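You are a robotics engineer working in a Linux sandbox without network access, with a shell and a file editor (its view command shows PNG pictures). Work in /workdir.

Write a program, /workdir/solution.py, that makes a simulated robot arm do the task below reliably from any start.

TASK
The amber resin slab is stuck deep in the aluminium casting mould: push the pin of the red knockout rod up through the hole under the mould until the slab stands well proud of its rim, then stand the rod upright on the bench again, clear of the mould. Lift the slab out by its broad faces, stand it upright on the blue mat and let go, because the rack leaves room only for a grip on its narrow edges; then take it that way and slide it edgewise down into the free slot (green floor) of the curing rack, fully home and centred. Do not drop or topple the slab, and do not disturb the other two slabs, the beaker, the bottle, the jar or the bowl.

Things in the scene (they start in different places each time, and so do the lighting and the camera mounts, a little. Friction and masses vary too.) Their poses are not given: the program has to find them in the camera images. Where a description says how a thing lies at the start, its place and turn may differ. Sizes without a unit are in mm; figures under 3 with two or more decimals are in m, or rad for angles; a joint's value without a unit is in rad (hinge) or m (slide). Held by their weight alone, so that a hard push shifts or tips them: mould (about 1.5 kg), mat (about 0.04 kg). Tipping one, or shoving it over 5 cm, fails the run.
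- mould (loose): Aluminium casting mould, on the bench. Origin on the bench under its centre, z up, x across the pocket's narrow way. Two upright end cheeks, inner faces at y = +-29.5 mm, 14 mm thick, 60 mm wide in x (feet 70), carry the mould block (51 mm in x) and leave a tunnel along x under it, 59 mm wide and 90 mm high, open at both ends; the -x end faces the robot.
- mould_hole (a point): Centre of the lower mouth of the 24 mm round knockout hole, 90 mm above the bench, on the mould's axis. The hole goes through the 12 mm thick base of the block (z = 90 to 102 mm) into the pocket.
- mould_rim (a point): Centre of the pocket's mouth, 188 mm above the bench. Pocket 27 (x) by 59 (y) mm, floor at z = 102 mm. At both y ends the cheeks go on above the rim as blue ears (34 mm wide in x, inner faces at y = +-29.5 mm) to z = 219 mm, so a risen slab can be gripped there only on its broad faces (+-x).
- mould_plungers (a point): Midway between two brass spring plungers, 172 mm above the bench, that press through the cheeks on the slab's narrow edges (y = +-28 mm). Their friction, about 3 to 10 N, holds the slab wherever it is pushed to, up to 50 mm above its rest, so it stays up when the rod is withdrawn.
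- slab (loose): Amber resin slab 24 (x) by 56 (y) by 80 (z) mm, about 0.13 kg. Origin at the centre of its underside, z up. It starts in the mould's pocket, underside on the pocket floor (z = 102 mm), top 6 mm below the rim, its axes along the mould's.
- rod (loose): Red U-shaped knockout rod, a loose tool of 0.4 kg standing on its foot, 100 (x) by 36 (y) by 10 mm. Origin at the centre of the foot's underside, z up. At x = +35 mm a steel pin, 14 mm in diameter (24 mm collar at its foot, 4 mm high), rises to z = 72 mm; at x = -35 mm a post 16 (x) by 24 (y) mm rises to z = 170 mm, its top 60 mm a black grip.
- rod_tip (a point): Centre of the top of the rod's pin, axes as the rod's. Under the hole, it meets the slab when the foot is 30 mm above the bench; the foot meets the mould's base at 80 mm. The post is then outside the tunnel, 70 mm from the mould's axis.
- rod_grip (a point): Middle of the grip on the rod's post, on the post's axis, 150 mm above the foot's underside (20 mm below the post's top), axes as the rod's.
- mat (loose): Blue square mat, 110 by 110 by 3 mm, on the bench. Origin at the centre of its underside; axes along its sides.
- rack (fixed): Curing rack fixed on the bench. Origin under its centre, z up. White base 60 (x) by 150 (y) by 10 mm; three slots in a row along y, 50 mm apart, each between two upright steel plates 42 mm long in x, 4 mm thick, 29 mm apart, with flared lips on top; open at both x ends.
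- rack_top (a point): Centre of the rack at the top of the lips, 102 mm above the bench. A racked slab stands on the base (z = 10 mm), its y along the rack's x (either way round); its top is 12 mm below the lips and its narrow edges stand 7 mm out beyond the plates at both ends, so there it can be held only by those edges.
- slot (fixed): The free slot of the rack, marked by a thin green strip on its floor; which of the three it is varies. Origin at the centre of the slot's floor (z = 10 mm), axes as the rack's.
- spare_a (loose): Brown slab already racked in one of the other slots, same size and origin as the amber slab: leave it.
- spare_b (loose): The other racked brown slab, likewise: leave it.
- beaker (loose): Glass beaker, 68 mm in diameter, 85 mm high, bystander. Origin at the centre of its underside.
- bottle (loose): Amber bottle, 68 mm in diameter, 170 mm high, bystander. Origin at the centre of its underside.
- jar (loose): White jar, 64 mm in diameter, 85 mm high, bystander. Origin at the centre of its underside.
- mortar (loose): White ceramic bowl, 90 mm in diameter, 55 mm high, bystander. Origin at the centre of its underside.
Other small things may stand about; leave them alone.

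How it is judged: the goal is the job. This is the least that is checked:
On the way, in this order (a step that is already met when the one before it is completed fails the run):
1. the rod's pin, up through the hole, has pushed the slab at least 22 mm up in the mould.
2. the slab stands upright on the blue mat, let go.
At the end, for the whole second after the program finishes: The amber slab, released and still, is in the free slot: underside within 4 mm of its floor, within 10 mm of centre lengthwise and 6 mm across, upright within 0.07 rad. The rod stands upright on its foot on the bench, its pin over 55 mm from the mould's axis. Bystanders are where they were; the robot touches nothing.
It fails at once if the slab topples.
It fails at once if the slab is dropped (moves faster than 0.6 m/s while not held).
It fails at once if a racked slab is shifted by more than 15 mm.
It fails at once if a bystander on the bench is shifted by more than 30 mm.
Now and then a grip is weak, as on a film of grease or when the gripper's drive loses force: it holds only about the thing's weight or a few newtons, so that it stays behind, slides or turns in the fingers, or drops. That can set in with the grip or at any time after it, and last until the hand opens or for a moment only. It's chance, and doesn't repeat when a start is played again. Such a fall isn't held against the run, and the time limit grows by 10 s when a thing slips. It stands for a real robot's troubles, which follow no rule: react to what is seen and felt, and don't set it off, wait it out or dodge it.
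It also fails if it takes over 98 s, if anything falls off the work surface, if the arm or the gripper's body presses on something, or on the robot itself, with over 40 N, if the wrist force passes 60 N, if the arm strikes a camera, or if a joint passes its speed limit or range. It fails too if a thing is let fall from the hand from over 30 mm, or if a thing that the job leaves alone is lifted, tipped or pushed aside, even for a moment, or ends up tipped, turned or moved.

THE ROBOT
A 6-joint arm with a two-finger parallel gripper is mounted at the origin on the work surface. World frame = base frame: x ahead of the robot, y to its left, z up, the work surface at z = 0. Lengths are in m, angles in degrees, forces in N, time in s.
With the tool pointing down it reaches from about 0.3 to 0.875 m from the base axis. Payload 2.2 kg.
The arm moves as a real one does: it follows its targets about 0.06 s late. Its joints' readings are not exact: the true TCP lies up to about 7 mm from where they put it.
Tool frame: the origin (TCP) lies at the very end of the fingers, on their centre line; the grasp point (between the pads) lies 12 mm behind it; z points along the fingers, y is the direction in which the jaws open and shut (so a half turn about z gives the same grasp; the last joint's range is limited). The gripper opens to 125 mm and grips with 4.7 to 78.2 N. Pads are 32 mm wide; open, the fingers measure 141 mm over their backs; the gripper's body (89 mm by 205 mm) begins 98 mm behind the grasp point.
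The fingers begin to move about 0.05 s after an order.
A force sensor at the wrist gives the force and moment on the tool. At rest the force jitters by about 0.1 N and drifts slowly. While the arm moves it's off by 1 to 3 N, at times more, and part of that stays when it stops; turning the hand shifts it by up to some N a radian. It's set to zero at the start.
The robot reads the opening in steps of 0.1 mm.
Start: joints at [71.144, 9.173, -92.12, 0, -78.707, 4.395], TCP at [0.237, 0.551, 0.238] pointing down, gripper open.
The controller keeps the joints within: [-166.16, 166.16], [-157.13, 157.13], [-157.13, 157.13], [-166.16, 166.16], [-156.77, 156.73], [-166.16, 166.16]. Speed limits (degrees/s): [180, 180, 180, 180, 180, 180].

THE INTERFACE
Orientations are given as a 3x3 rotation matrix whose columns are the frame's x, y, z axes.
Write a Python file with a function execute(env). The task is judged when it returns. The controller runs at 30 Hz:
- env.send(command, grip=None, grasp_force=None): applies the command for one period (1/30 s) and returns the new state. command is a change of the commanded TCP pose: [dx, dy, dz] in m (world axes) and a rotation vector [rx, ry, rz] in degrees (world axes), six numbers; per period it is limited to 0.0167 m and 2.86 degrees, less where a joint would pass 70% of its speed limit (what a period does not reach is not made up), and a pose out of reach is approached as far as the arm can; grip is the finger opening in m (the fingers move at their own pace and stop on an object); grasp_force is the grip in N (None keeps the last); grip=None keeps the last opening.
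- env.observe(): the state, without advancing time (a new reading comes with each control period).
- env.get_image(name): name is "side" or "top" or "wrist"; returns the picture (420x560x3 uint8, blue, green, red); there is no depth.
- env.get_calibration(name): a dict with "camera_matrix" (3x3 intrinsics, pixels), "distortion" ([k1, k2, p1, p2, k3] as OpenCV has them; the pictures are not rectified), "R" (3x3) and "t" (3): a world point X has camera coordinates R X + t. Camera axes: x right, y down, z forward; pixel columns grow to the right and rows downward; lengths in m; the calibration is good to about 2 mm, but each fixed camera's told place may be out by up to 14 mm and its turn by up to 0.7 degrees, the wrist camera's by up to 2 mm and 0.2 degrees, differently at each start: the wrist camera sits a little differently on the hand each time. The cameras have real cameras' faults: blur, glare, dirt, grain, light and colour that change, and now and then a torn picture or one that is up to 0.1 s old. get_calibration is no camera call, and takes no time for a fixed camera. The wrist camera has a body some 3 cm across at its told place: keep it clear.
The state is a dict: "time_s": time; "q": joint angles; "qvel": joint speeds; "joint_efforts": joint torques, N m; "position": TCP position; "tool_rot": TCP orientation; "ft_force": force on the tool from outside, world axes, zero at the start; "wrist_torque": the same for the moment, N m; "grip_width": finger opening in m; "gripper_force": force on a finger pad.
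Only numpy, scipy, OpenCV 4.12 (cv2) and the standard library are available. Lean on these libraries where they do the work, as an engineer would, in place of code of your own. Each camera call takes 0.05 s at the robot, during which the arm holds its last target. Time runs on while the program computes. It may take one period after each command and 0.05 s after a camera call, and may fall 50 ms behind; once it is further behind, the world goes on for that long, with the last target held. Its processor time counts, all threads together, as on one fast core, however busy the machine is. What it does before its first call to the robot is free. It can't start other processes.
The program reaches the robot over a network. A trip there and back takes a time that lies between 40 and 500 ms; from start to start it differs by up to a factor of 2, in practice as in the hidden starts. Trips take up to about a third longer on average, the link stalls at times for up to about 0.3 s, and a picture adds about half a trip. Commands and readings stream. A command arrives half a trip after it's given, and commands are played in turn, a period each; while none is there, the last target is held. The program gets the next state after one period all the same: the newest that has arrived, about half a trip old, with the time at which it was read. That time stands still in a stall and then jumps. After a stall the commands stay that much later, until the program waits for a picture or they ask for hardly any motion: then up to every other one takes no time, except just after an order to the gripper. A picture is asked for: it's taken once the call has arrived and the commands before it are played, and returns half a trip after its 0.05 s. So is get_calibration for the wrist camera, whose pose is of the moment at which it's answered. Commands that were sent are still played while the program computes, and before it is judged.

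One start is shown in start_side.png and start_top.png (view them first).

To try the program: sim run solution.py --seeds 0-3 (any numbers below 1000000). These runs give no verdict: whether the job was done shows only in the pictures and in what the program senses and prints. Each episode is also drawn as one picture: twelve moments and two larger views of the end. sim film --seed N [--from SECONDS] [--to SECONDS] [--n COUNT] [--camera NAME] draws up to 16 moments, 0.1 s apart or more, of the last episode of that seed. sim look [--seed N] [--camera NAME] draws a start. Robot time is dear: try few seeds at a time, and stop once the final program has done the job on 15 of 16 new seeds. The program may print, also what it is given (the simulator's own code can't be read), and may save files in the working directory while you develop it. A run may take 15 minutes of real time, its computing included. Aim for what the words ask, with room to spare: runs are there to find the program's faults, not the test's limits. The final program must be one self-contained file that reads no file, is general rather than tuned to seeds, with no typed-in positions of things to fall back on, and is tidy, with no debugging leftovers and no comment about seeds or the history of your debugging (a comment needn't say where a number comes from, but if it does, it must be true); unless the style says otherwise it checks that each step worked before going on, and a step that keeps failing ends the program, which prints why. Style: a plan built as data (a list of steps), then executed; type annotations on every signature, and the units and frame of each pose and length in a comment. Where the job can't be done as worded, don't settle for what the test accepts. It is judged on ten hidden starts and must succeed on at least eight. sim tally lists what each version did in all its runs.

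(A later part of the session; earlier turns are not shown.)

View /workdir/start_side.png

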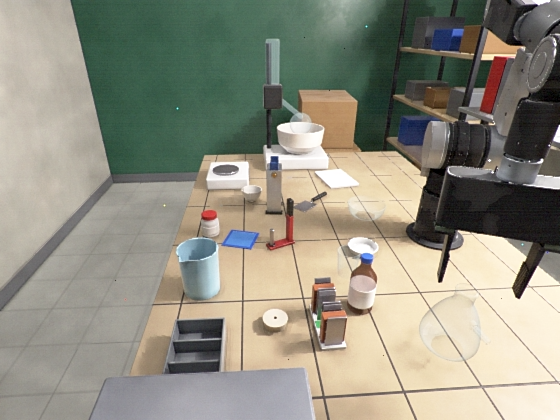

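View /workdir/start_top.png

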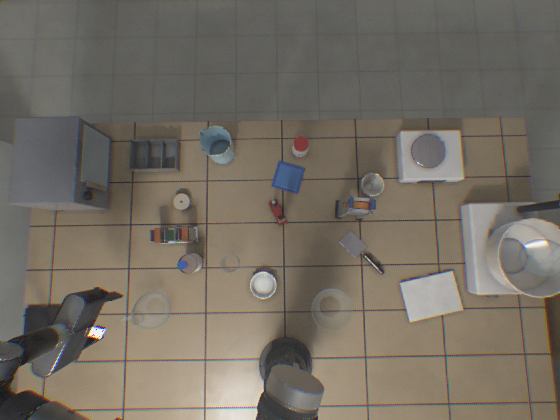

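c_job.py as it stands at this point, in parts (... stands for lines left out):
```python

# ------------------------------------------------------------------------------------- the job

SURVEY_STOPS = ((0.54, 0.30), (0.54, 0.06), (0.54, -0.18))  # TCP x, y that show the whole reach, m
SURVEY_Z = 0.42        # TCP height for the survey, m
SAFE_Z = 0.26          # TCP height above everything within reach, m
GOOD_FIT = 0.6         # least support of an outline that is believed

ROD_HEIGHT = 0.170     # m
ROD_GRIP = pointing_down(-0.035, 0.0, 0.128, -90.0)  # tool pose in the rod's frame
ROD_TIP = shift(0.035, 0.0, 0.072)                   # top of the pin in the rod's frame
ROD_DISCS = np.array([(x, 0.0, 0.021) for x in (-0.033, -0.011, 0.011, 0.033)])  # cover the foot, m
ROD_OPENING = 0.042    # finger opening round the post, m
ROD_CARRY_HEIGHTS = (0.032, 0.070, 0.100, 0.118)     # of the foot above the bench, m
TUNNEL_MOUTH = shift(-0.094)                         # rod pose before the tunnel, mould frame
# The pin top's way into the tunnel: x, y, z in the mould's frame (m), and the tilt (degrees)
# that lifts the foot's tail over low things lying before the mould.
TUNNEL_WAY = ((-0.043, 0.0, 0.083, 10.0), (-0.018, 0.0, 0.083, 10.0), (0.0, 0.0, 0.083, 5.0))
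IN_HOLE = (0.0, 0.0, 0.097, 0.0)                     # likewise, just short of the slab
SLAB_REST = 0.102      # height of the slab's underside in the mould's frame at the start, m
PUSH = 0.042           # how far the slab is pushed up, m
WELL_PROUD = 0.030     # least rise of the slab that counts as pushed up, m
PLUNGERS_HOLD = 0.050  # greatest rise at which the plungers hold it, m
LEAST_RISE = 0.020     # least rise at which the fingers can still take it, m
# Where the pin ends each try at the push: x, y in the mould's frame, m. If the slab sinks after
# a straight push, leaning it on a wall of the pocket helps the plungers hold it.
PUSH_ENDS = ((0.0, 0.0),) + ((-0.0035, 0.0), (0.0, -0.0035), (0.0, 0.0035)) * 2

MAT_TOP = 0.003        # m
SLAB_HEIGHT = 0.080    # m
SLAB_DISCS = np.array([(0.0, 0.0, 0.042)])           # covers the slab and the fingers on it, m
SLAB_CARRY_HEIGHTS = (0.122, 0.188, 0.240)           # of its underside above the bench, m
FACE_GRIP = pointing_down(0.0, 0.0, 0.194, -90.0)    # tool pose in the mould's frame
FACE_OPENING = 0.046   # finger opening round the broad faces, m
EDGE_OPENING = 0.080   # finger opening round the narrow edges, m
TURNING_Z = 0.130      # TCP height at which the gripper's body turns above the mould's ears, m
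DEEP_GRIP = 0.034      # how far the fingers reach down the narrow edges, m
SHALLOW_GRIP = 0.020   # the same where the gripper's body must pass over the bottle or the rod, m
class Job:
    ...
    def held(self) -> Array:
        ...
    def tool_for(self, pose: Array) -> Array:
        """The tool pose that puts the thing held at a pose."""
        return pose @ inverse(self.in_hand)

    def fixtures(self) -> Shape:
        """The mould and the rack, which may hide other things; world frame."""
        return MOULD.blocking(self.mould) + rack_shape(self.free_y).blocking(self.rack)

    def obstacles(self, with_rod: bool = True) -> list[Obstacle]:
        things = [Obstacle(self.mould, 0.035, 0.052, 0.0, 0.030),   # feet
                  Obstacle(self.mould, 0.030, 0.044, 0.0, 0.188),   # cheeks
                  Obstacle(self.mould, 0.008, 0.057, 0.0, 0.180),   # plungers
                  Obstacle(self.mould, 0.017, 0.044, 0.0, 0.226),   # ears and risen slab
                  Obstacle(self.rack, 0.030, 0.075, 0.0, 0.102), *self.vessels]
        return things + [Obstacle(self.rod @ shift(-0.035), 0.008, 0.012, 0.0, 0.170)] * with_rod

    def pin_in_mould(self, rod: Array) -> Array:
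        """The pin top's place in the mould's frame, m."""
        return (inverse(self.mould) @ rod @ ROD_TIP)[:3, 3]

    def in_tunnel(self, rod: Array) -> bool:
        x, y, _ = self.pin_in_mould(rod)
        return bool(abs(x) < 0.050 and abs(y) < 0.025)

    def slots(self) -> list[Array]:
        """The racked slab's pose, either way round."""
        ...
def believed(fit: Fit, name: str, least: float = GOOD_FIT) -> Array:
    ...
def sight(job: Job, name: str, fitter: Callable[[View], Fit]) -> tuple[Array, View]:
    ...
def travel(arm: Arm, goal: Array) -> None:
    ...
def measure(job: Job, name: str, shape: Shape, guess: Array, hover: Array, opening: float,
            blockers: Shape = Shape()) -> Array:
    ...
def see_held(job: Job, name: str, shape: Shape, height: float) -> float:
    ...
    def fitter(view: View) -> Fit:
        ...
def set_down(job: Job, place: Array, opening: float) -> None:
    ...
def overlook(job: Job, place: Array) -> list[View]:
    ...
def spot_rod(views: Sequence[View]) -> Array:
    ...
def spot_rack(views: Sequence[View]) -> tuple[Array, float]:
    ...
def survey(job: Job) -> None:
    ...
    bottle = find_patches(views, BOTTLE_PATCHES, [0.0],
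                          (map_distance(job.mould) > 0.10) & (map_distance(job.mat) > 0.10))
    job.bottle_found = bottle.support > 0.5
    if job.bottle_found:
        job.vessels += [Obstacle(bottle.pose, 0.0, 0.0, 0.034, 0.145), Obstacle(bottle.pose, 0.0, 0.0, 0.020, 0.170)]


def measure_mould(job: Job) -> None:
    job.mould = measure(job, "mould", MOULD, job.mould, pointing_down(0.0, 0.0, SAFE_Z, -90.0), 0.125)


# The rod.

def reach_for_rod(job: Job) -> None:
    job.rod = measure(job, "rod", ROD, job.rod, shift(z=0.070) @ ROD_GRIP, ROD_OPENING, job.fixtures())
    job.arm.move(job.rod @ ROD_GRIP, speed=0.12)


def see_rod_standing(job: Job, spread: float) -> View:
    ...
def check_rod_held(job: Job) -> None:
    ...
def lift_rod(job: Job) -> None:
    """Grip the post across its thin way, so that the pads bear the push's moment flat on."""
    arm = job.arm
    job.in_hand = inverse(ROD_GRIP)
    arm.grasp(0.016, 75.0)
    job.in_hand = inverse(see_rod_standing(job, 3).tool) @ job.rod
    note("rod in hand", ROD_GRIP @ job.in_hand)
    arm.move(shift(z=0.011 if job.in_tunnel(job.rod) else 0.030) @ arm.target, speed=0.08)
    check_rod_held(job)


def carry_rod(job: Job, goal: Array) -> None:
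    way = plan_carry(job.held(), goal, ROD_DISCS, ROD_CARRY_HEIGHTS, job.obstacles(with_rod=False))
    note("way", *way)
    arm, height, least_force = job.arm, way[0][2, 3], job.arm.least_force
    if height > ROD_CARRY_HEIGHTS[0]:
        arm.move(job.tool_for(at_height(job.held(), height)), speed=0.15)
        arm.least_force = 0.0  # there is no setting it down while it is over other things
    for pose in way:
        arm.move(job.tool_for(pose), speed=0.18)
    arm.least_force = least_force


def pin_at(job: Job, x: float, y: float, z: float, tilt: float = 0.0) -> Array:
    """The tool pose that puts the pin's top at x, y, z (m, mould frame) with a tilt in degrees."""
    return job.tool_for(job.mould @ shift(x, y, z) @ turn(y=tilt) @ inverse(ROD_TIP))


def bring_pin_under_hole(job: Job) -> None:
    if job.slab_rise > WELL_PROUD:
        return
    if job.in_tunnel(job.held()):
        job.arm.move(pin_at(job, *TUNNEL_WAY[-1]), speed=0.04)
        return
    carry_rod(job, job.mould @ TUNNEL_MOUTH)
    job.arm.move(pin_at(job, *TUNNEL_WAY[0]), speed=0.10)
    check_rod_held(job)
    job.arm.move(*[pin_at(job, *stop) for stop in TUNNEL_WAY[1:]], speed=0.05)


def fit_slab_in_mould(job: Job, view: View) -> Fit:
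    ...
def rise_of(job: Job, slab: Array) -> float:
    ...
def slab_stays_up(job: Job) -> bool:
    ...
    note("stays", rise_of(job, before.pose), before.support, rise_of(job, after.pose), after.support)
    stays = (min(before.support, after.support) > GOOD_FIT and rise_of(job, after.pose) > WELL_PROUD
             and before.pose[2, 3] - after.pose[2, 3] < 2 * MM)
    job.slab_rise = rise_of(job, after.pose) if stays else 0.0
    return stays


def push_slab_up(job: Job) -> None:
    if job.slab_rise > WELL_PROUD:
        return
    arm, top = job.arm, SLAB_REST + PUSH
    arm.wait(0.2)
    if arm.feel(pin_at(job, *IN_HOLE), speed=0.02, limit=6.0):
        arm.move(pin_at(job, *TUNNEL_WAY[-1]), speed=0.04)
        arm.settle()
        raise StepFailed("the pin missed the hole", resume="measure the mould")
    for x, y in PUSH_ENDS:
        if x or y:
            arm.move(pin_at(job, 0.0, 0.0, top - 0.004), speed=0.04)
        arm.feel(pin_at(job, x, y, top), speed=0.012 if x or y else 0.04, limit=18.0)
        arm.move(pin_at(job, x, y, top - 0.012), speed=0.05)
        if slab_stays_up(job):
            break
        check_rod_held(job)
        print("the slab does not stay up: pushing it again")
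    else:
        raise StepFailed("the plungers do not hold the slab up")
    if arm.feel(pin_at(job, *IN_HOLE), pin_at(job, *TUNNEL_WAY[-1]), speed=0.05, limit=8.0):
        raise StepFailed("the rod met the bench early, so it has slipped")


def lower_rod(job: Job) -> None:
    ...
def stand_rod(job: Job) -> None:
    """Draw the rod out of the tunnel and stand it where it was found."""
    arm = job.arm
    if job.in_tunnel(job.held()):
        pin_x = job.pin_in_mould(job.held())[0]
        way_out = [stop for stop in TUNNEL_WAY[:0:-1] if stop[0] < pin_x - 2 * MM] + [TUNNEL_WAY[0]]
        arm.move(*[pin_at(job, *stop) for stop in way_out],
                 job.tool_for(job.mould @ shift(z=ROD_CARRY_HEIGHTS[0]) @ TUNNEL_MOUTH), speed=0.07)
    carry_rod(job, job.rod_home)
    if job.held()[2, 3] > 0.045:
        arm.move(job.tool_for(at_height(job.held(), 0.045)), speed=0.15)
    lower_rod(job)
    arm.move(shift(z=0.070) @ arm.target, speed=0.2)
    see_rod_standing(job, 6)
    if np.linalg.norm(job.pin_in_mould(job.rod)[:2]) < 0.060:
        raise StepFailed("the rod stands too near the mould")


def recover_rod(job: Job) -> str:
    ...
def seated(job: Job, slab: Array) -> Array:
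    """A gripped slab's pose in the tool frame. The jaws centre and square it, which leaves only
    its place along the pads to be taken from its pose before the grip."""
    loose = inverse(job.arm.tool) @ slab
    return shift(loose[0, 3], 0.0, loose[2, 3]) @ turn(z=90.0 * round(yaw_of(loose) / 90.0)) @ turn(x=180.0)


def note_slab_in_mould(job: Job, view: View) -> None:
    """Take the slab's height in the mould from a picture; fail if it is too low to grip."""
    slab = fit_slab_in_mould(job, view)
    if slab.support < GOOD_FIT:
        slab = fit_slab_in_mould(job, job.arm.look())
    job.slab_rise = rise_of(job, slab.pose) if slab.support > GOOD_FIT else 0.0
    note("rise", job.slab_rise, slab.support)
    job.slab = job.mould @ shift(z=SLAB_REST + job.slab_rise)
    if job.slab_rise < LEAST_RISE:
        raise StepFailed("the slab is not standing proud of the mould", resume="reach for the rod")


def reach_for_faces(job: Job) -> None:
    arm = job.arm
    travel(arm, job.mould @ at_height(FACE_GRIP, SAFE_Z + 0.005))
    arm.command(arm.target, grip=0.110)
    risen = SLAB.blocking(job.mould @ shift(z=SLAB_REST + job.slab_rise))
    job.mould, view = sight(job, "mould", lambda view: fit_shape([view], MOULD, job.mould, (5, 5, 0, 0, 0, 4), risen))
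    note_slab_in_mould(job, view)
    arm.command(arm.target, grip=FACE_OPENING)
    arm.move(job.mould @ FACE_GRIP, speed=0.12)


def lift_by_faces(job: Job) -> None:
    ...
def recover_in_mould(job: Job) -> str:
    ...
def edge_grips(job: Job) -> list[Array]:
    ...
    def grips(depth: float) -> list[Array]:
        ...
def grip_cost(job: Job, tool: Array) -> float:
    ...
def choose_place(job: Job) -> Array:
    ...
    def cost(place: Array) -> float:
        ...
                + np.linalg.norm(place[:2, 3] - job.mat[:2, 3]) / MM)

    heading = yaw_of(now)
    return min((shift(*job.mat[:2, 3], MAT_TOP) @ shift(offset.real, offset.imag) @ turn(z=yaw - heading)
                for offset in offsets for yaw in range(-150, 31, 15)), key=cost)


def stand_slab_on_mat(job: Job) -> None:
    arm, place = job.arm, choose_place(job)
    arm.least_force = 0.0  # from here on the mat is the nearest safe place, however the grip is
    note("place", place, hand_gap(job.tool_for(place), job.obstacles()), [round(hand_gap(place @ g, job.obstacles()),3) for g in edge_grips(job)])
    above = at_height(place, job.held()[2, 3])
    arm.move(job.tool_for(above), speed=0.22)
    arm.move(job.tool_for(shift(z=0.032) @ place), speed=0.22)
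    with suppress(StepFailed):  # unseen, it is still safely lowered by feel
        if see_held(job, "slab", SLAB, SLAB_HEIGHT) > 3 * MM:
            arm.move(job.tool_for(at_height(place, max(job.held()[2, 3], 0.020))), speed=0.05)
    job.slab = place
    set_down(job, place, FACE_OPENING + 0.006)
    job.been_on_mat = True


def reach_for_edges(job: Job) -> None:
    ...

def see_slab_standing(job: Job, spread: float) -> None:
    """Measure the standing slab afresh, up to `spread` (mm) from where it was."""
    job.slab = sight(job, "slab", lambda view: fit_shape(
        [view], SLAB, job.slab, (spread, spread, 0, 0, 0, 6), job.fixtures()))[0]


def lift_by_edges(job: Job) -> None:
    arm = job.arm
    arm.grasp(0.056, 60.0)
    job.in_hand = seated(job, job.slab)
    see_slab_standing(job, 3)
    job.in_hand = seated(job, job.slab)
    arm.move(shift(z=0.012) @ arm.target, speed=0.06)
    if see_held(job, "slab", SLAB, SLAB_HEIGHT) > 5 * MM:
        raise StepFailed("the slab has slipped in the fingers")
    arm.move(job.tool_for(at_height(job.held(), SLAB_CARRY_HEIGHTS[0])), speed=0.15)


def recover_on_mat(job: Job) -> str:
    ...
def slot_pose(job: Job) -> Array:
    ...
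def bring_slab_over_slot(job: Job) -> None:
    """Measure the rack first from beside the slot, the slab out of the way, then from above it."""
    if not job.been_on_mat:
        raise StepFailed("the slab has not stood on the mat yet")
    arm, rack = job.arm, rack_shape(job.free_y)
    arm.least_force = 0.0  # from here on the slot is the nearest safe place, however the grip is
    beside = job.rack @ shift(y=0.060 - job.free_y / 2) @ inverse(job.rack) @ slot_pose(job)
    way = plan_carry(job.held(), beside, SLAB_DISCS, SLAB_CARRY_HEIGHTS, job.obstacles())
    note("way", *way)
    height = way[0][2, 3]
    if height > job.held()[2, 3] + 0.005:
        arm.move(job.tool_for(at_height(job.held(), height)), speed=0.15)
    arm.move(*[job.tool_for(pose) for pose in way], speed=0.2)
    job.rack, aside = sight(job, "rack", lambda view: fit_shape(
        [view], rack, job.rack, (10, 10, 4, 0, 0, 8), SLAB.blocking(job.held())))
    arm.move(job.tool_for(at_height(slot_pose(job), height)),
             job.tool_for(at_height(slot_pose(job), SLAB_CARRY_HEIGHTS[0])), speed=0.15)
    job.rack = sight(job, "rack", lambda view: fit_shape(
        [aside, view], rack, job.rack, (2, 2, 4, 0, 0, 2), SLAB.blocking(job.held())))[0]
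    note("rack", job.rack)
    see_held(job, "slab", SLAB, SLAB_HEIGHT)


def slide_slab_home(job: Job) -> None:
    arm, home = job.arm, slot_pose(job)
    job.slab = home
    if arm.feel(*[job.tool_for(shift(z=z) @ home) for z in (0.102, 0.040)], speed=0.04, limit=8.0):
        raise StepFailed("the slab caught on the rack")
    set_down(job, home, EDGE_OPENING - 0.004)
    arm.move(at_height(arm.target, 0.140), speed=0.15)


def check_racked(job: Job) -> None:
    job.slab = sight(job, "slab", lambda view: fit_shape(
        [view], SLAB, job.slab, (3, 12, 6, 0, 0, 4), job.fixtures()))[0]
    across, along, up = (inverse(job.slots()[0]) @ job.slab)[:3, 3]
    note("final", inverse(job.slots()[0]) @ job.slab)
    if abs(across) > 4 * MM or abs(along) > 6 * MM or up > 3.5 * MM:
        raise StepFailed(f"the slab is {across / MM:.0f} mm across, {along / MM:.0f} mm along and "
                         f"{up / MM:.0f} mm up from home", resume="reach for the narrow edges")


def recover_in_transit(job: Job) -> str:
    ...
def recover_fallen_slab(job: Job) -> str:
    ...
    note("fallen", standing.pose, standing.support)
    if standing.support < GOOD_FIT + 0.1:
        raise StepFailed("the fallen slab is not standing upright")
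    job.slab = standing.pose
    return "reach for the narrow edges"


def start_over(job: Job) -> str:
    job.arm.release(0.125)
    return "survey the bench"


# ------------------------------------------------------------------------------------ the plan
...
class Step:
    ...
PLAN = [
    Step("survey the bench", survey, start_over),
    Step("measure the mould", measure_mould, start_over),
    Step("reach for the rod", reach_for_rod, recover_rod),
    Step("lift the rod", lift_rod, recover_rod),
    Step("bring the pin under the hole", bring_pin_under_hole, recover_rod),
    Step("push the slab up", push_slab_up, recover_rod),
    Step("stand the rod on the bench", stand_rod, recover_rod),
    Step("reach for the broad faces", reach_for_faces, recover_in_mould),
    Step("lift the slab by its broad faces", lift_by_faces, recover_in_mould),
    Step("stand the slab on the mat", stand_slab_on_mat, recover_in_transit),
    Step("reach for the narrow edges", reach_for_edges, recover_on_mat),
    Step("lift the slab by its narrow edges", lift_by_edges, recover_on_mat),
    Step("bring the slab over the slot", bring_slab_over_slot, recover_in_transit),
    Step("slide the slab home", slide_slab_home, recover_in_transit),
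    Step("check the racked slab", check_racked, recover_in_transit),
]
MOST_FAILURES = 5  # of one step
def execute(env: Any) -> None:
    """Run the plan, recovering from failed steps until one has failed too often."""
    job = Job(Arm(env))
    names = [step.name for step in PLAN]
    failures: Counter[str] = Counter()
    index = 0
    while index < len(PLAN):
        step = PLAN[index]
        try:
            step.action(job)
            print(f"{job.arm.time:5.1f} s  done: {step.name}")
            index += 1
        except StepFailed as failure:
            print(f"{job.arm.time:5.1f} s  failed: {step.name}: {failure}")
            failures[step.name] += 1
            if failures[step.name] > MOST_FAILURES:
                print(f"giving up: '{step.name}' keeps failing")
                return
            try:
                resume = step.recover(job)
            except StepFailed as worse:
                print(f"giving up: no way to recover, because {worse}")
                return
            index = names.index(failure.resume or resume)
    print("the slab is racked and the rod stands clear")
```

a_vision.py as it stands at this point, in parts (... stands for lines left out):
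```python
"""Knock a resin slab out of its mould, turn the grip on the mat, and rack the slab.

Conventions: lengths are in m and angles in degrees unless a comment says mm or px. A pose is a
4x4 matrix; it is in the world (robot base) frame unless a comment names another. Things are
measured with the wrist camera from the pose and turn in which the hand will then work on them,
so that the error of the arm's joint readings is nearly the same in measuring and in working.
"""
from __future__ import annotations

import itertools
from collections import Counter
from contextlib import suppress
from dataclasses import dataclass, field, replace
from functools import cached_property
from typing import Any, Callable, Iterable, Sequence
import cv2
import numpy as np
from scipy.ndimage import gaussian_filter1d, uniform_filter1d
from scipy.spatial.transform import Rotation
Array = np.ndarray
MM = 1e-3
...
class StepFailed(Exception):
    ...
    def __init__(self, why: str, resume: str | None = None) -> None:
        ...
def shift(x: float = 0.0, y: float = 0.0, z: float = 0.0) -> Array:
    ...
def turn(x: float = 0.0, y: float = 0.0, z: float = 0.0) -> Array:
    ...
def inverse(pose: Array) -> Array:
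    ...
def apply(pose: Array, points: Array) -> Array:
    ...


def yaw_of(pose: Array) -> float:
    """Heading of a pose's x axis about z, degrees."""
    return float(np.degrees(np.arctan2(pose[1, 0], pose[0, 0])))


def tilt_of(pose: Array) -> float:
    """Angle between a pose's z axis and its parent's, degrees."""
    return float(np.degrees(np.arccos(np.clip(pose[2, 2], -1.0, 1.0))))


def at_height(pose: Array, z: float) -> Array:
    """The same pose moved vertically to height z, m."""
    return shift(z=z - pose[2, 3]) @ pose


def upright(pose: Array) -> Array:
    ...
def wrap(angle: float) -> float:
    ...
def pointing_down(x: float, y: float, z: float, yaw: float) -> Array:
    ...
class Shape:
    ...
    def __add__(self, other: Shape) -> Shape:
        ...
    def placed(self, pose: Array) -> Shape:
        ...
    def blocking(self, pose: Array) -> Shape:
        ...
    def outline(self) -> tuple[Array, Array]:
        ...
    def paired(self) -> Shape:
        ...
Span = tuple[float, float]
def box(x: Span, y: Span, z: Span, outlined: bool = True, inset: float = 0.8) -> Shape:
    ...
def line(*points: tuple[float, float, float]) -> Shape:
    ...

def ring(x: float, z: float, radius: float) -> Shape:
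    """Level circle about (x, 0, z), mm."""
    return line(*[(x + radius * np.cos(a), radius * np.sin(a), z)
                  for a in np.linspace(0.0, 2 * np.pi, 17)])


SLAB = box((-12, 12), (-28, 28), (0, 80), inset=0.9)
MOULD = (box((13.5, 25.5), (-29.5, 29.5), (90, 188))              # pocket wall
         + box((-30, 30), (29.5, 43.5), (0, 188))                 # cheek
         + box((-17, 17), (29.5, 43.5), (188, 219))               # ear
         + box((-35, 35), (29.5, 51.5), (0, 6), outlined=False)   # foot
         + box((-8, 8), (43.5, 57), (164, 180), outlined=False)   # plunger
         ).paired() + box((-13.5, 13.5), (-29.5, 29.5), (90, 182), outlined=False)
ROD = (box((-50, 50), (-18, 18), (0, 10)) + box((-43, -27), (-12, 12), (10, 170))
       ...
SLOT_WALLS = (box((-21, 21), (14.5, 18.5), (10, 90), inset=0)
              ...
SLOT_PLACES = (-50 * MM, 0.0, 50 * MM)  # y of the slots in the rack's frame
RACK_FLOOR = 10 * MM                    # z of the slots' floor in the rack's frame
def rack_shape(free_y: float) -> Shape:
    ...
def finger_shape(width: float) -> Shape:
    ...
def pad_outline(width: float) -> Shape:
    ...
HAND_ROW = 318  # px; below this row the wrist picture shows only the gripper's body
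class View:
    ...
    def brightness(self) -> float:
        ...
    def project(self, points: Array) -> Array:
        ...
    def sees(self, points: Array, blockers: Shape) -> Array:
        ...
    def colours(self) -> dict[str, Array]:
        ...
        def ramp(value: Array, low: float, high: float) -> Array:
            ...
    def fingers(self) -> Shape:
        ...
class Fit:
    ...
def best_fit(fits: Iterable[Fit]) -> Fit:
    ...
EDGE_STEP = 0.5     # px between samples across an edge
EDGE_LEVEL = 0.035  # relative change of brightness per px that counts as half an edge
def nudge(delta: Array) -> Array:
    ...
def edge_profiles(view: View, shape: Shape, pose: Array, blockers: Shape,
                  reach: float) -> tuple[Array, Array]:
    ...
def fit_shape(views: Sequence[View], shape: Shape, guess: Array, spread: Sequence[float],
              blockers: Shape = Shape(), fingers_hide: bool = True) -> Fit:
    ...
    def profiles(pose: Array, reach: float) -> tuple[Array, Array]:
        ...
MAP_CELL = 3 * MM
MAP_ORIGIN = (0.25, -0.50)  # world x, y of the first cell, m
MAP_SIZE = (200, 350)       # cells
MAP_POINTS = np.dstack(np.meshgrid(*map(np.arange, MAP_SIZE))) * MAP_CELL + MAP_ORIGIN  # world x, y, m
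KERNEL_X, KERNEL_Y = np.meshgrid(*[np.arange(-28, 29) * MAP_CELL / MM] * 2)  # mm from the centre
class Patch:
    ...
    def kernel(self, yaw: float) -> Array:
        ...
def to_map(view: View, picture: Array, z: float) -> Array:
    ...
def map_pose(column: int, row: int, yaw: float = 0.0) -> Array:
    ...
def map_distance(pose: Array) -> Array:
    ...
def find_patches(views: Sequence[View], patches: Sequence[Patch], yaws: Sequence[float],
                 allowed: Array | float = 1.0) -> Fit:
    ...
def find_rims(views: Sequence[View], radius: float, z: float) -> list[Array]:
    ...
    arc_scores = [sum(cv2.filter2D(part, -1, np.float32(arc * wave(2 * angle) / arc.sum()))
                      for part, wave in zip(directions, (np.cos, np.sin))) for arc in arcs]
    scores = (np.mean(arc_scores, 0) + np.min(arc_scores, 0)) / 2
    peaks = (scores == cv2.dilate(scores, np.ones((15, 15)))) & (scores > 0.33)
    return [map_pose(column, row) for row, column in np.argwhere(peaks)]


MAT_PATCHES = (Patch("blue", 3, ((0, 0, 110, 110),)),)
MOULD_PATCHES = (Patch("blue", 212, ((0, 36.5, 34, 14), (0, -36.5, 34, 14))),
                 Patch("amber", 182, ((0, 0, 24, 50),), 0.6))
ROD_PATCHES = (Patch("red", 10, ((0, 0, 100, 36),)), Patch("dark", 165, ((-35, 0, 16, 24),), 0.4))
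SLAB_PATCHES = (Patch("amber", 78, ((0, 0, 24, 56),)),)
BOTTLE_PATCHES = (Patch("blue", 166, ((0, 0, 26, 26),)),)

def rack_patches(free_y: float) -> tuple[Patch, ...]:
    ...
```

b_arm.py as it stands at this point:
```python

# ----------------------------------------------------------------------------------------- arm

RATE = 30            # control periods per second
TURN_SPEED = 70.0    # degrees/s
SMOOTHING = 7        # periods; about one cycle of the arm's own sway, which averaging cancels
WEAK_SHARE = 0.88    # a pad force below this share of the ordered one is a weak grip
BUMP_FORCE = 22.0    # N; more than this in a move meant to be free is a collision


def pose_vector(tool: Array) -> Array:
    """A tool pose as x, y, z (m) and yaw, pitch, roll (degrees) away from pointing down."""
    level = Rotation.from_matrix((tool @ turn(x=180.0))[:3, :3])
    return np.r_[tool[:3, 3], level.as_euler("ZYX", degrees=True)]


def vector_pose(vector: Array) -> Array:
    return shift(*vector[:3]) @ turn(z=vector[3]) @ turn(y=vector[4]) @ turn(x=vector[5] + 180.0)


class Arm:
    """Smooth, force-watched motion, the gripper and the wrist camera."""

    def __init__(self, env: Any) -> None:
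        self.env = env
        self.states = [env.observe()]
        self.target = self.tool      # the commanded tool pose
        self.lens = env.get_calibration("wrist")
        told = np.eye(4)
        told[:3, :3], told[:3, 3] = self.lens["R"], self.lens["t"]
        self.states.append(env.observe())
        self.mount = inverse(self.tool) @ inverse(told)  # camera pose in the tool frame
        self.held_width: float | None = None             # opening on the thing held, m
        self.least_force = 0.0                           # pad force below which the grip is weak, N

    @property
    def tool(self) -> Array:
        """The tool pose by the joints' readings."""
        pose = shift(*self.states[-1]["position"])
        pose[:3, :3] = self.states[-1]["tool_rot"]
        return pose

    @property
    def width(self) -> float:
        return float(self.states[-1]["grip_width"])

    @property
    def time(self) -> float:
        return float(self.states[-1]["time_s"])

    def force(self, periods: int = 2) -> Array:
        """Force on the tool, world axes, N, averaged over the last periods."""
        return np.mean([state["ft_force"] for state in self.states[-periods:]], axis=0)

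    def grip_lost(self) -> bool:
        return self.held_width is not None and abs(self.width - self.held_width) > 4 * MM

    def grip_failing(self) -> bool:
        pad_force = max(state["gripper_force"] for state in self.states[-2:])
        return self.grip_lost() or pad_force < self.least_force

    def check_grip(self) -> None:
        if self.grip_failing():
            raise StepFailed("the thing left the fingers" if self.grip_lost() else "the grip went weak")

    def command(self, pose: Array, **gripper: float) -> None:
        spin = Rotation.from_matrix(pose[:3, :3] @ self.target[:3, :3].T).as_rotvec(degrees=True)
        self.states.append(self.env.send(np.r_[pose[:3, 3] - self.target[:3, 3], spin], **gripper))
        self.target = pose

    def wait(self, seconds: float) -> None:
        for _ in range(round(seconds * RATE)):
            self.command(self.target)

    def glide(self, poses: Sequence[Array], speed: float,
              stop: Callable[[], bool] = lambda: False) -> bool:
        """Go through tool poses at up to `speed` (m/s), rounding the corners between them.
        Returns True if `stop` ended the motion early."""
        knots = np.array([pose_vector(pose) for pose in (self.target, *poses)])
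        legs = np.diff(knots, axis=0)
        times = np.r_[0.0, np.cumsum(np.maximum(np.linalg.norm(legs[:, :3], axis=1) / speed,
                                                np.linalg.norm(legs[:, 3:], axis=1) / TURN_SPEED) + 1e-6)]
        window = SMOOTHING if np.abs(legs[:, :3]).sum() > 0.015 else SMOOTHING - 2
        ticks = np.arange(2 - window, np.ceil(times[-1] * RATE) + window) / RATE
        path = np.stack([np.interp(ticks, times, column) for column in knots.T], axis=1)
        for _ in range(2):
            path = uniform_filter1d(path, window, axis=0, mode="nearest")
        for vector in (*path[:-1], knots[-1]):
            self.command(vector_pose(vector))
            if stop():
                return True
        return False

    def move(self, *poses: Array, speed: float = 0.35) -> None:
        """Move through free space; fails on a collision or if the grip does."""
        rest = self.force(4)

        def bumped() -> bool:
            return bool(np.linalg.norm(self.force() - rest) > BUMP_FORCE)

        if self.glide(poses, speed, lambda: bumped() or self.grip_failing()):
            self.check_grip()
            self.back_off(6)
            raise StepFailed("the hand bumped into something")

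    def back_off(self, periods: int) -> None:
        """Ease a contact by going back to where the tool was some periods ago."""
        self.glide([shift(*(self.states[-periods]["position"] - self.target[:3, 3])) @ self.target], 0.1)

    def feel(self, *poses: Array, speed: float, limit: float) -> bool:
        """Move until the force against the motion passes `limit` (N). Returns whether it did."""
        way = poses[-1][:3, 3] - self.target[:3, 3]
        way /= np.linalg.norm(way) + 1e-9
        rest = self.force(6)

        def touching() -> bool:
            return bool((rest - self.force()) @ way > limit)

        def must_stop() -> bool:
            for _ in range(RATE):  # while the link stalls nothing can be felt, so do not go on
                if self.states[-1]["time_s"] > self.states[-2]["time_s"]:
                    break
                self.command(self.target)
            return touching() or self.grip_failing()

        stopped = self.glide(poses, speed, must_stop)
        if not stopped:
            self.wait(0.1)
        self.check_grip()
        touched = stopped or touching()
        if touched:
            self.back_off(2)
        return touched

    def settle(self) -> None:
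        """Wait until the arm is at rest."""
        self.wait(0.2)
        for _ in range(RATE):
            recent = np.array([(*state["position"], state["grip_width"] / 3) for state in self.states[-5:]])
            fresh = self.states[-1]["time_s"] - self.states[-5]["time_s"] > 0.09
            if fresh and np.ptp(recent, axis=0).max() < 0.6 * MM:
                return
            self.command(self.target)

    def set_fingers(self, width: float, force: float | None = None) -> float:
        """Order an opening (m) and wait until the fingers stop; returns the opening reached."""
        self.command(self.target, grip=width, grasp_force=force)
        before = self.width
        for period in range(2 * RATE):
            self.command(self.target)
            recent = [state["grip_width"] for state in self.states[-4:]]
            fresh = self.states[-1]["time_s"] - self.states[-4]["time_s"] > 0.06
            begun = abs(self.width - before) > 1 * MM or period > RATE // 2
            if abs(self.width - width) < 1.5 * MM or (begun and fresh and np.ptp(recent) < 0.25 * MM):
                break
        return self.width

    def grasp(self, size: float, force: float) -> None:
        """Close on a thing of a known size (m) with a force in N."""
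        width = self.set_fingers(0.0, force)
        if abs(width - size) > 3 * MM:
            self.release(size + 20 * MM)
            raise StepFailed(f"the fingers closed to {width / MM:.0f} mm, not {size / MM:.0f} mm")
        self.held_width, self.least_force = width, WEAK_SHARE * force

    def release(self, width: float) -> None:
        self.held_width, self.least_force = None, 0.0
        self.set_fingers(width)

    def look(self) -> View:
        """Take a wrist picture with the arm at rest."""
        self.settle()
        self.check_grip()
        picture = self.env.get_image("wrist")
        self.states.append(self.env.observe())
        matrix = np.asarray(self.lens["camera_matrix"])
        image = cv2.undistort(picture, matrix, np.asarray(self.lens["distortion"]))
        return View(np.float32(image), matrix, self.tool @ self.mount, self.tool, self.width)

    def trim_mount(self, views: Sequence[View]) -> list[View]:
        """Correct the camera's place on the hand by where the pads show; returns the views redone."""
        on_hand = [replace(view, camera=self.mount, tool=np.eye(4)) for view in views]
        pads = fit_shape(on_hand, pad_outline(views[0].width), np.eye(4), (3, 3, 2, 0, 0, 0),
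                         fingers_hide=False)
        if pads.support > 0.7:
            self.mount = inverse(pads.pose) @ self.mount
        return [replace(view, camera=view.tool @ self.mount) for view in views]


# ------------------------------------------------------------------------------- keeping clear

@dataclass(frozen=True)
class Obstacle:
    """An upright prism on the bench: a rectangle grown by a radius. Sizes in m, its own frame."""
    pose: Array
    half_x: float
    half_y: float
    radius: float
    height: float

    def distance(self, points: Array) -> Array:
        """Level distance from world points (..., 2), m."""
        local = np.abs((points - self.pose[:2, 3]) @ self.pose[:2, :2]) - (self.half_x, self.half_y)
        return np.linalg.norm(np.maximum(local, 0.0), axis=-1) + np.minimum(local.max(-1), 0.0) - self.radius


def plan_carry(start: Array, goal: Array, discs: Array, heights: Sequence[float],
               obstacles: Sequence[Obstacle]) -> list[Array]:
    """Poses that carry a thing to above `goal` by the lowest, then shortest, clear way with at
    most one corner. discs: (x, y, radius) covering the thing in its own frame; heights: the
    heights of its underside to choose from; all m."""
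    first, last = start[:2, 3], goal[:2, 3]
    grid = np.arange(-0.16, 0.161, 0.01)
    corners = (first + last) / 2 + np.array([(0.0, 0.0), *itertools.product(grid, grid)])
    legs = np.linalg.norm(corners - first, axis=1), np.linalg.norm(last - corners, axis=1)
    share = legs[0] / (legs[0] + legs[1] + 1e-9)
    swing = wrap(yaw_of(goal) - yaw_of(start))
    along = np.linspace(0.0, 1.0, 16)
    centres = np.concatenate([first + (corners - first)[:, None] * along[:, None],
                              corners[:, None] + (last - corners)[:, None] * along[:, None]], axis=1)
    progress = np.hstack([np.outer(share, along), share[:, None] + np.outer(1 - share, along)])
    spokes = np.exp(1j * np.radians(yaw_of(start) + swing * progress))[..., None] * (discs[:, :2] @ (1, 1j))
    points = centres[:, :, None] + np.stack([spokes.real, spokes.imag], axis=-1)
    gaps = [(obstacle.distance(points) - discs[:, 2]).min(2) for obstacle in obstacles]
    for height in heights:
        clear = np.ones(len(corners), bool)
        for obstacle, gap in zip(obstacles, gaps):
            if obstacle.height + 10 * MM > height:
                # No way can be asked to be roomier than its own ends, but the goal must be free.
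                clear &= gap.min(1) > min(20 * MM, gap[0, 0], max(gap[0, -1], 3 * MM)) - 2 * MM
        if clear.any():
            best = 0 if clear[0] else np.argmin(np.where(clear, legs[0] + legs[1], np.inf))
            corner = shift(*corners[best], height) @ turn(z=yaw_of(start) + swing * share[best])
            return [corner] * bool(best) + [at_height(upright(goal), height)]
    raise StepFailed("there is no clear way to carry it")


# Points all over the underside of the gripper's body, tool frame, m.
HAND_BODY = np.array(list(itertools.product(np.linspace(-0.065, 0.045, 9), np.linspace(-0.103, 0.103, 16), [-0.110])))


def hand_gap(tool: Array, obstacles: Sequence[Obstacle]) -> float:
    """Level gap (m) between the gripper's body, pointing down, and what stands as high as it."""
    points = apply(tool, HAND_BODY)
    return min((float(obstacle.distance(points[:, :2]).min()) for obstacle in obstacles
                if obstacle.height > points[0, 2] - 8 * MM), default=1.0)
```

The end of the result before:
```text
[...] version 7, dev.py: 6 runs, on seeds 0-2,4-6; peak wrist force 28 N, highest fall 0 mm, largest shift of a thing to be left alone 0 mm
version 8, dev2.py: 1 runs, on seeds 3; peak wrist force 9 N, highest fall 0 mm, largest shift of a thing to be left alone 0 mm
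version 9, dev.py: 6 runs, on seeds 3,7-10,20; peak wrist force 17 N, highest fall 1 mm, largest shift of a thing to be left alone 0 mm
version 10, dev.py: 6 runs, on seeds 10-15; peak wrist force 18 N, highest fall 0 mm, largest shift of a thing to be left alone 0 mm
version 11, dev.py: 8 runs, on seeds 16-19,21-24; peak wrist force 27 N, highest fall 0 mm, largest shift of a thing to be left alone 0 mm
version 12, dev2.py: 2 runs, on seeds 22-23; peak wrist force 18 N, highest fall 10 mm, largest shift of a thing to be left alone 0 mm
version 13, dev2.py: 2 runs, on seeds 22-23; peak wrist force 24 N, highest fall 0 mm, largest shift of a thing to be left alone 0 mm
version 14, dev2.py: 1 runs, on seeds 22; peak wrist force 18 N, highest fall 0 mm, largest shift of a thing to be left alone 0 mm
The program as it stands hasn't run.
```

```bash
cd /workdir && cat > build.py <<'EOF'
import re
src = "".join(open(f).read() for f in ("a_vision.py", "b_arm.py", "c_job.py"))
def rep(a, b, n=1):
    global src
    assert src.count(a) >= 1 and (n is None or src.count(a) == n), (a, src.count(a))
    src = src.replace(a, b)
rep("note_slab_in_mould", "locate_slab_in_mould", None)
src = re.sub(r"(?m)^ +note\(.*\n", "", src)
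rep('''def tilt_of(pose: Array) -> float:
    """Angle between a pose's z axis and its parent's, degrees."""
    return float(np.degrees(np.arccos(np.clip(pose[2, 2], -1.0, 1.0))))


''', "")
rep("((-0.0035, 0.0), (0.0, -0.0035), (0.0, 0.0035)) * 2", "((0.0, -0.0035), (-0.0035, 0.0), (0.0, 0.0035)) * 2")
rep('''Conventions: lengths are in m and angles in degrees unless a comment says mm or px. A pose is a
4x4 matrix; it is in the world (robot base) frame unless a comment names another. Things are
measured with the wrist camera from the pose and turn in which the hand will then work on them,
so that the error of the arm's joint readings is nearly the same in measuring and in working.
''', '''The job is the list of steps in PLAN, at the end of the file. Things are measured with the wrist
camera from the pose and turn in which the hand will then work on them, so that the error of the
arm's joint readings is nearly the same in measuring and in working.

Units and frames: lengths are in m and angles in degrees unless a comment says mm or px; speeds
are in m/s, forces and force limits in N, times in s. A pose is a 4x4 matrix in the world (robot
base) frame unless a comment names another. `shift(...) @ pose` moves a pose along the world's
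axes, `pose @ shift(...)` along its own. A thing's own frame is the one the task gives for it.
''')
def doc(sig, text):
    global src
    m = [x for x in re.finditer(r"(?m)^( *)def " + re.escape(sig) + r"[^\n]*:\n", src)]
    assert len(m) == 1, (sig, len(m))
    src = src[:m[0].end()] + m[0].group(1) + '    """' + text + '"""\n' + src[m[0].end():]
for sig, text in {
 "inverse(": "The parent frame's pose in the pose's own frame.",
 "wrap(": "The same angle within +-180 degrees.",
 "placed(": "The shape in the parent frame of a pose.",
 "fingers(": "The fingers as they stood for this picture, world frame.",
 "map_pose(": "The pose on the bench at a map cell, with a heading in degrees.",
 "vector_pose(": "The reverse of `pose_vector`.",
 "width(": "Finger opening, m.",
 "command(": "Order a tool pose for one period.",
 "release(": "Let go by opening to a width, m.",
 "obstacles(": "What a carried thing and the hand must keep clear of; sizes in m, each in its own frame.",
 "in_tunnel(": "Whether a rod at this pose has its pin under the mould block.",
 "believed(": "A fit's pose, if enough of the thing was seen.",
 "measure_mould(": "Measure the mould with the hand turned as it will be for the push.",
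 "reach_for_rod(": "Measure the rod and put the open fingers round its post.",
 "carry_rod(": "Carry the rod, upright, to above a pose on the bench.",
 "bring_pin_under_hole(": "Carry the rod to the tunnel and slide its pin in; not needed if the slab is up already.",
 "push_slab_up(": "Feel the pin into the hole, push until the slab stays up, and lower the pin again.",
 "reach_for_faces(": "Measure the mould and the risen slab, and put the open fingers round its broad faces.",
 "stand_slab_on_mat(": "Carry the slab over the mat, lower it by feel and let go.",
 "lift_by_edges(": "Grip the narrow edges, check the grip just clear of the mat, then lift to carrying height.",
 "slide_slab_home(": "Lower the slab between the plates by feel, let go on the floor and draw the hand up.",
 "check_racked(": "Measure the released slab against the slot.",
 "start_over(": "Open the empty hand and look at the whole bench again.",
}.items(): doc(sig, text)
rep('SLAB = box((-12', '# The things, each in its own frame, mm.\nSLAB = box((-12')
rep('MAT_PATCHES = (', '# How the things look from above, each in its own frame, mm.\nMAT_PATCHES = (')
rep('''HAND_BODY = np.array(list(itertools.product(np.linspace(-0.065, 0.045, 9), np.linspace(-0.103, 0.103, 16), [-0.110])))''',
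'''HAND_BODY = np.array(list(itertools.product(
    np.linspace(-0.065, 0.045, 9), np.linspace(-0.103, 0.103, 16), [-0.110])))''')
rep('''    if np.linalg.norm(job.pin_in_mould(job.rod)[:2]) < 0.060:
        raise StepFailed("the rod stands too near the mould")
''', '''    if job.pin_distance() < 0.060:
        raise StepFailed("the rod stands too near the mould")
''')
rep('''    def in_tunnel(self''', '''    def pin_distance(self) -> float:
        """How far the standing rod's pin is from the mould's axis, m."""
        return float(np.linalg.norm(self.pin_in_mould(self.rod)[:2]))

    def in_tunnel(self''')
rep('''    across, along, up = (inverse(job.slots()[0]) @ job.slab)[:3, 3]
    if abs(across) > 4 * MM or abs(along) > 6 * MM or up > 3.5 * MM:
        raise StepFailed(f"the slab is {across / MM:.0f} mm across, {along / MM:.0f} mm along and "
                         f"{up / MM:.0f} mm up from home", resume="reach for the narrow edges")
''', '''    across, along, up = (inverse(job.slots()[0]) @ job.slab)[:3, 3] / MM  # slot frame, mm
    print(f"the slab is {across:.1f} mm across, {along:.1f} mm along and {up:.1f} mm up from home")
    if abs(across) > 4 or abs(along) > 6 or up > 3.5:
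        raise StepFailed("the slab is not home", resume="reach for the narrow edges")
''')
rep('''    print("the slab is racked and the rod stands clear")''',
    '''    print(f"the slab is racked; the rod stands with its pin {job.pin_distance() / MM:.0f} mm from the mould's axis")''')
rep("ROD_DISCS = np.array([(x, 0.0, 0.021) for x in (-0.033, -0.011, 0.011, 0.033)])  # cover the foot, m",
    "# Discs that cover the foot: x, y, radius in the rod's frame, m.\nROD_DISCS = np.array([(x, 0.0, 0.021) for x in (-0.033, -0.011, 0.011, 0.033)])")
rep("# covers the slab and the fingers on it, m", "# covers slab and fingers; slab frame, m")
rep("MAT_TOP = 0.003        # m", "MAT_TOP = 0.003        # above the bench, m")
rep("# TCP x, y that show the whole reach, m", "# world x, y of the TCP, m")
rep("# m\nSLAB_DISCS", "# m\nSLAB_DISCS")
rep("job.obstacles(with_rod=False))", "job.obstacles(with_rod=False))")
open("solution.py", "w").write(src)
EOF
python3 build.py && python3 - <<'EOF'
import ast,re
s=open('/workdir/solution.py').read()
t=ast.parse(s)
for n in ast.walk(t):
    if isinstance(n,ast.FunctionDef):
        if n.returns is None or any(a.annotation is None and a.arg!='self' for a in n.args.args+n.args.kwonlyargs+[x for x in (n.args.vararg,n.args.kwarg) if x]): print('unannotated',n.name)
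        if len(re.findall(r'\b'+n.name+r'\b',s))<2: print('unused',n.name)
for n in t.body:
    if isinstance(n,ast.Assign):
        for x in ast.walk(n.targets[0]):
            if isinstance(x,ast.Name) and len(re.findall(r'\b'+x.id+r'\b',s))<2: print('unused',x.id)
print(len(s.splitlines()), max(map(len,s.splitlines())))
print([l for l in s.splitlines() if 'note' in l or 'seed' in l])
EOF
sim run solution.py --seeds 100-103 | tee log_f1.txt | grep -v "done: "
```

```text
unused execute
unused __add__
1389 118
[]
seed 100: ran (62.54 s, 2.05 s of it while the program computed)
  peaks (forces smoothed over 0.04 s; joint_speed as a share of its limit): {'wrist_N': 10.4, 'joint_speed': 0.43}
  printed:
    the slab is -0.1 mm across, 0.3 mm along and -0.3 mm up from home
    the slab is racked; the rod stands with its pin 177 mm from the mould's axis
seed 101: ran (66.68 s, 2.23 s of it while the program computed)
  peaks (forces smoothed over 0.04 s; joint_speed as a share of its limit): {'wrist_N': 10.57, 'joint_speed': 0.43}
  printed:
     15.3 s  failed: lift the rod: the grip went weak
    the slab is -0.1 mm across, 0.9 mm along and -0.2 mm up from home
    the slab is racked; the rod stands with its pin 309 mm from the mould's axis
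seed 102: ran (65.88 s, 2.38 s of it while the program computed)
  peaks (forces smoothed over 0.04 s; joint_speed as a share of its limit): {'wrist_N': 10.41, 'joint_speed': 0.42}
  printed:
    the slab is -1.0 mm across, 0.1 mm along and -0.3 mm up from home
    the slab is racked; the rod stands with its pin 212 mm from the mould's axis
seed 103: ran (74.88 s, 1.95 s of it while the program computed)
  peaks (forces smoothed over 0.04 s; joint_speed as a share of its limit): {'wrist_N': 18.41, 'joint_speed': 0.48}
  printed:
     16.3 s  failed: lift the rod: the rod has slipped in the fingers
     20.9 s  failed: lift the rod: the grip went weak
     47.4 s  failed: lift the slab by its broad faces: the grip went weak
    the slab is -0.8 mm across, 1.7 mm along and 2.4 mm up from home
    the slab is racked; the rod stands with its pin 260 mm from the mould's axis
seed 100 drawn, picture: /workdir/pics/film_51_100.png
seed 101 drawn, picture: /workdir/pics/film_51_101.png
seed 102 drawn, picture: /workdir/pics/film_51_102.png
seed 103 drawn, picture: /workdir/pics/film_51_103.png
4 run
```

View /workdir/pics/film_51_103.png

```bash
cd /workdir && sed -n '/seed 103: ran/,$p' log_f1.txt; sim tally | tail -2
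```

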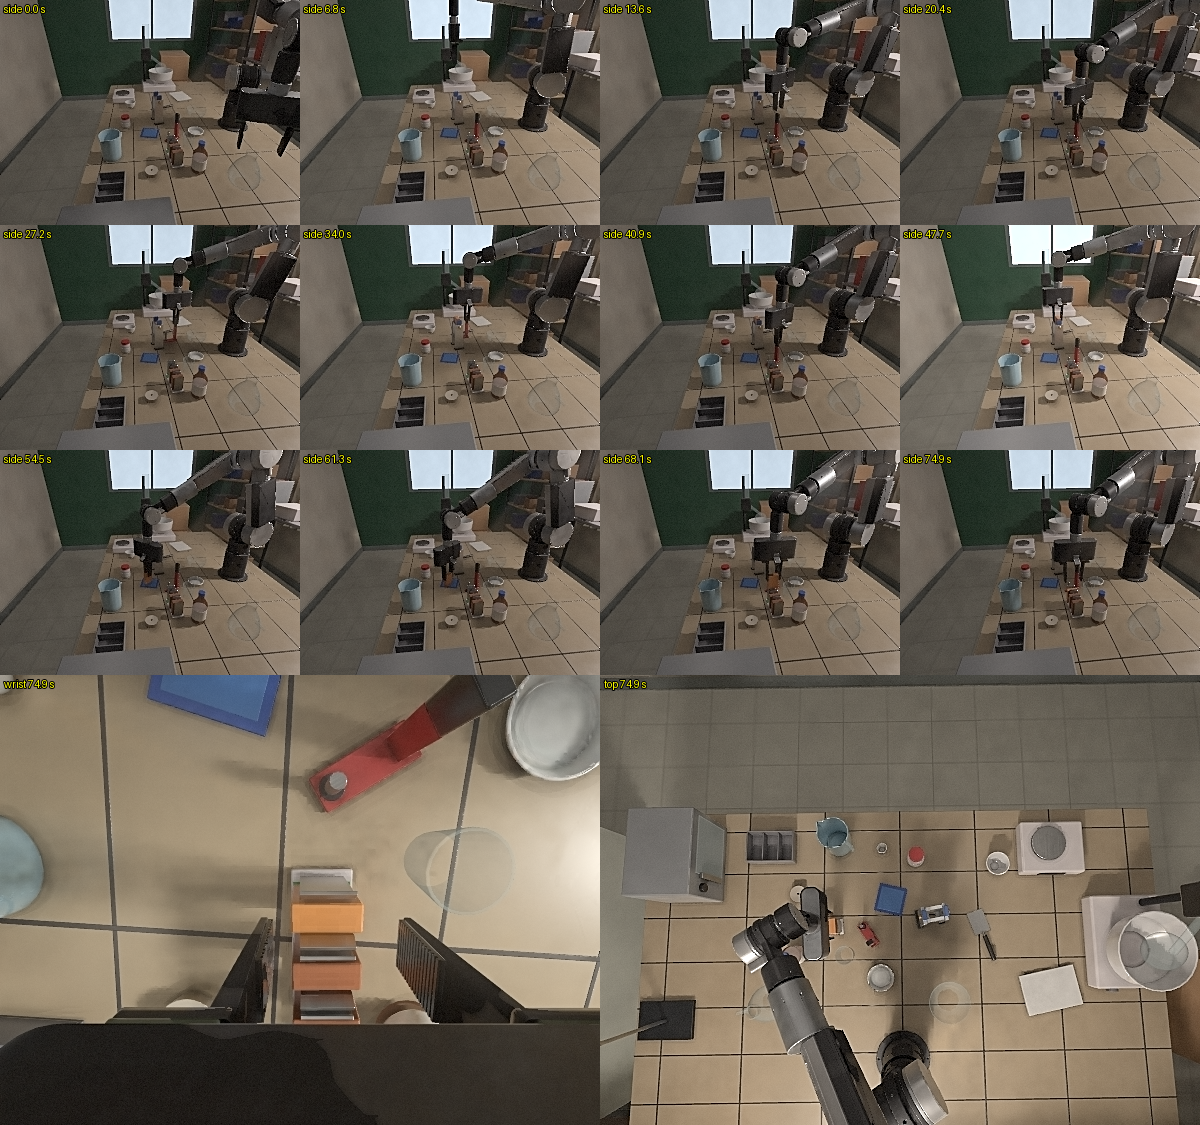

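```text
seed 103: ran (74.88 s, 1.95 s of it while the program computed)
  peaks (forces smoothed over 0.04 s; joint_speed as a share of its limit): {'wrist_N': 18.41, 'joint_speed': 0.48}
  printed:
      5.3 s  done: survey the bench
      9.8 s  done: measure the mould
     14.3 s  done: reach for the rod
     16.3 s  failed: lift the rod: the rod has slipped in the fingers
     20.9 s  failed: lift the rod: the grip went weak
     24.9 s  done: lift the rod
     29.9 s  done: bring the pin under the hole
     35.6 s  done: push the slab up
     43.4 s  done: stand the rod on the bench
     46.8 s  done: reach for the broad faces
     47.4 s  failed: lift the slab by its broad faces: the grip went weak
     50.7 s  done: lift the slab by its broad faces
     56.5 s  done: stand the slab on the mat
     60.4 s  done: reach for the narrow edges
     63.3 s  done: lift the slab by its narrow edges
     67.3 s  done: bring the slab over the slot
     73.2 s  done: slide the slab home
    the slab is -0.8 mm across, 1.7 mm along and 2.4 mm up from home
     73.5 s  done: check the racked slab
    the slab is racked; the rod stands with its pin 260 mm from the mould's axis
seed 100 drawn, picture: /workdir/pics/film_51_100.png
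seed 101 drawn, picture: /workdir/pics/film_51_101.png
seed 102 drawn, picture: /workdir/pics/film_51_102.png
seed 103 drawn, picture: /workdir/pics/film_51_103.png
4 run
version 14, dev2.py: 1 runs, on seeds 22; peak wrist force 18 N, highest fall 0 mm, largest shift of a thing to be left alone 0 mm
version 15, solution.py as it stands: 4 runs, on seeds 100-103; peak wrist force 18 N, highest fall 0 mm, largest shift of a thing to be left alone 0 mm
```

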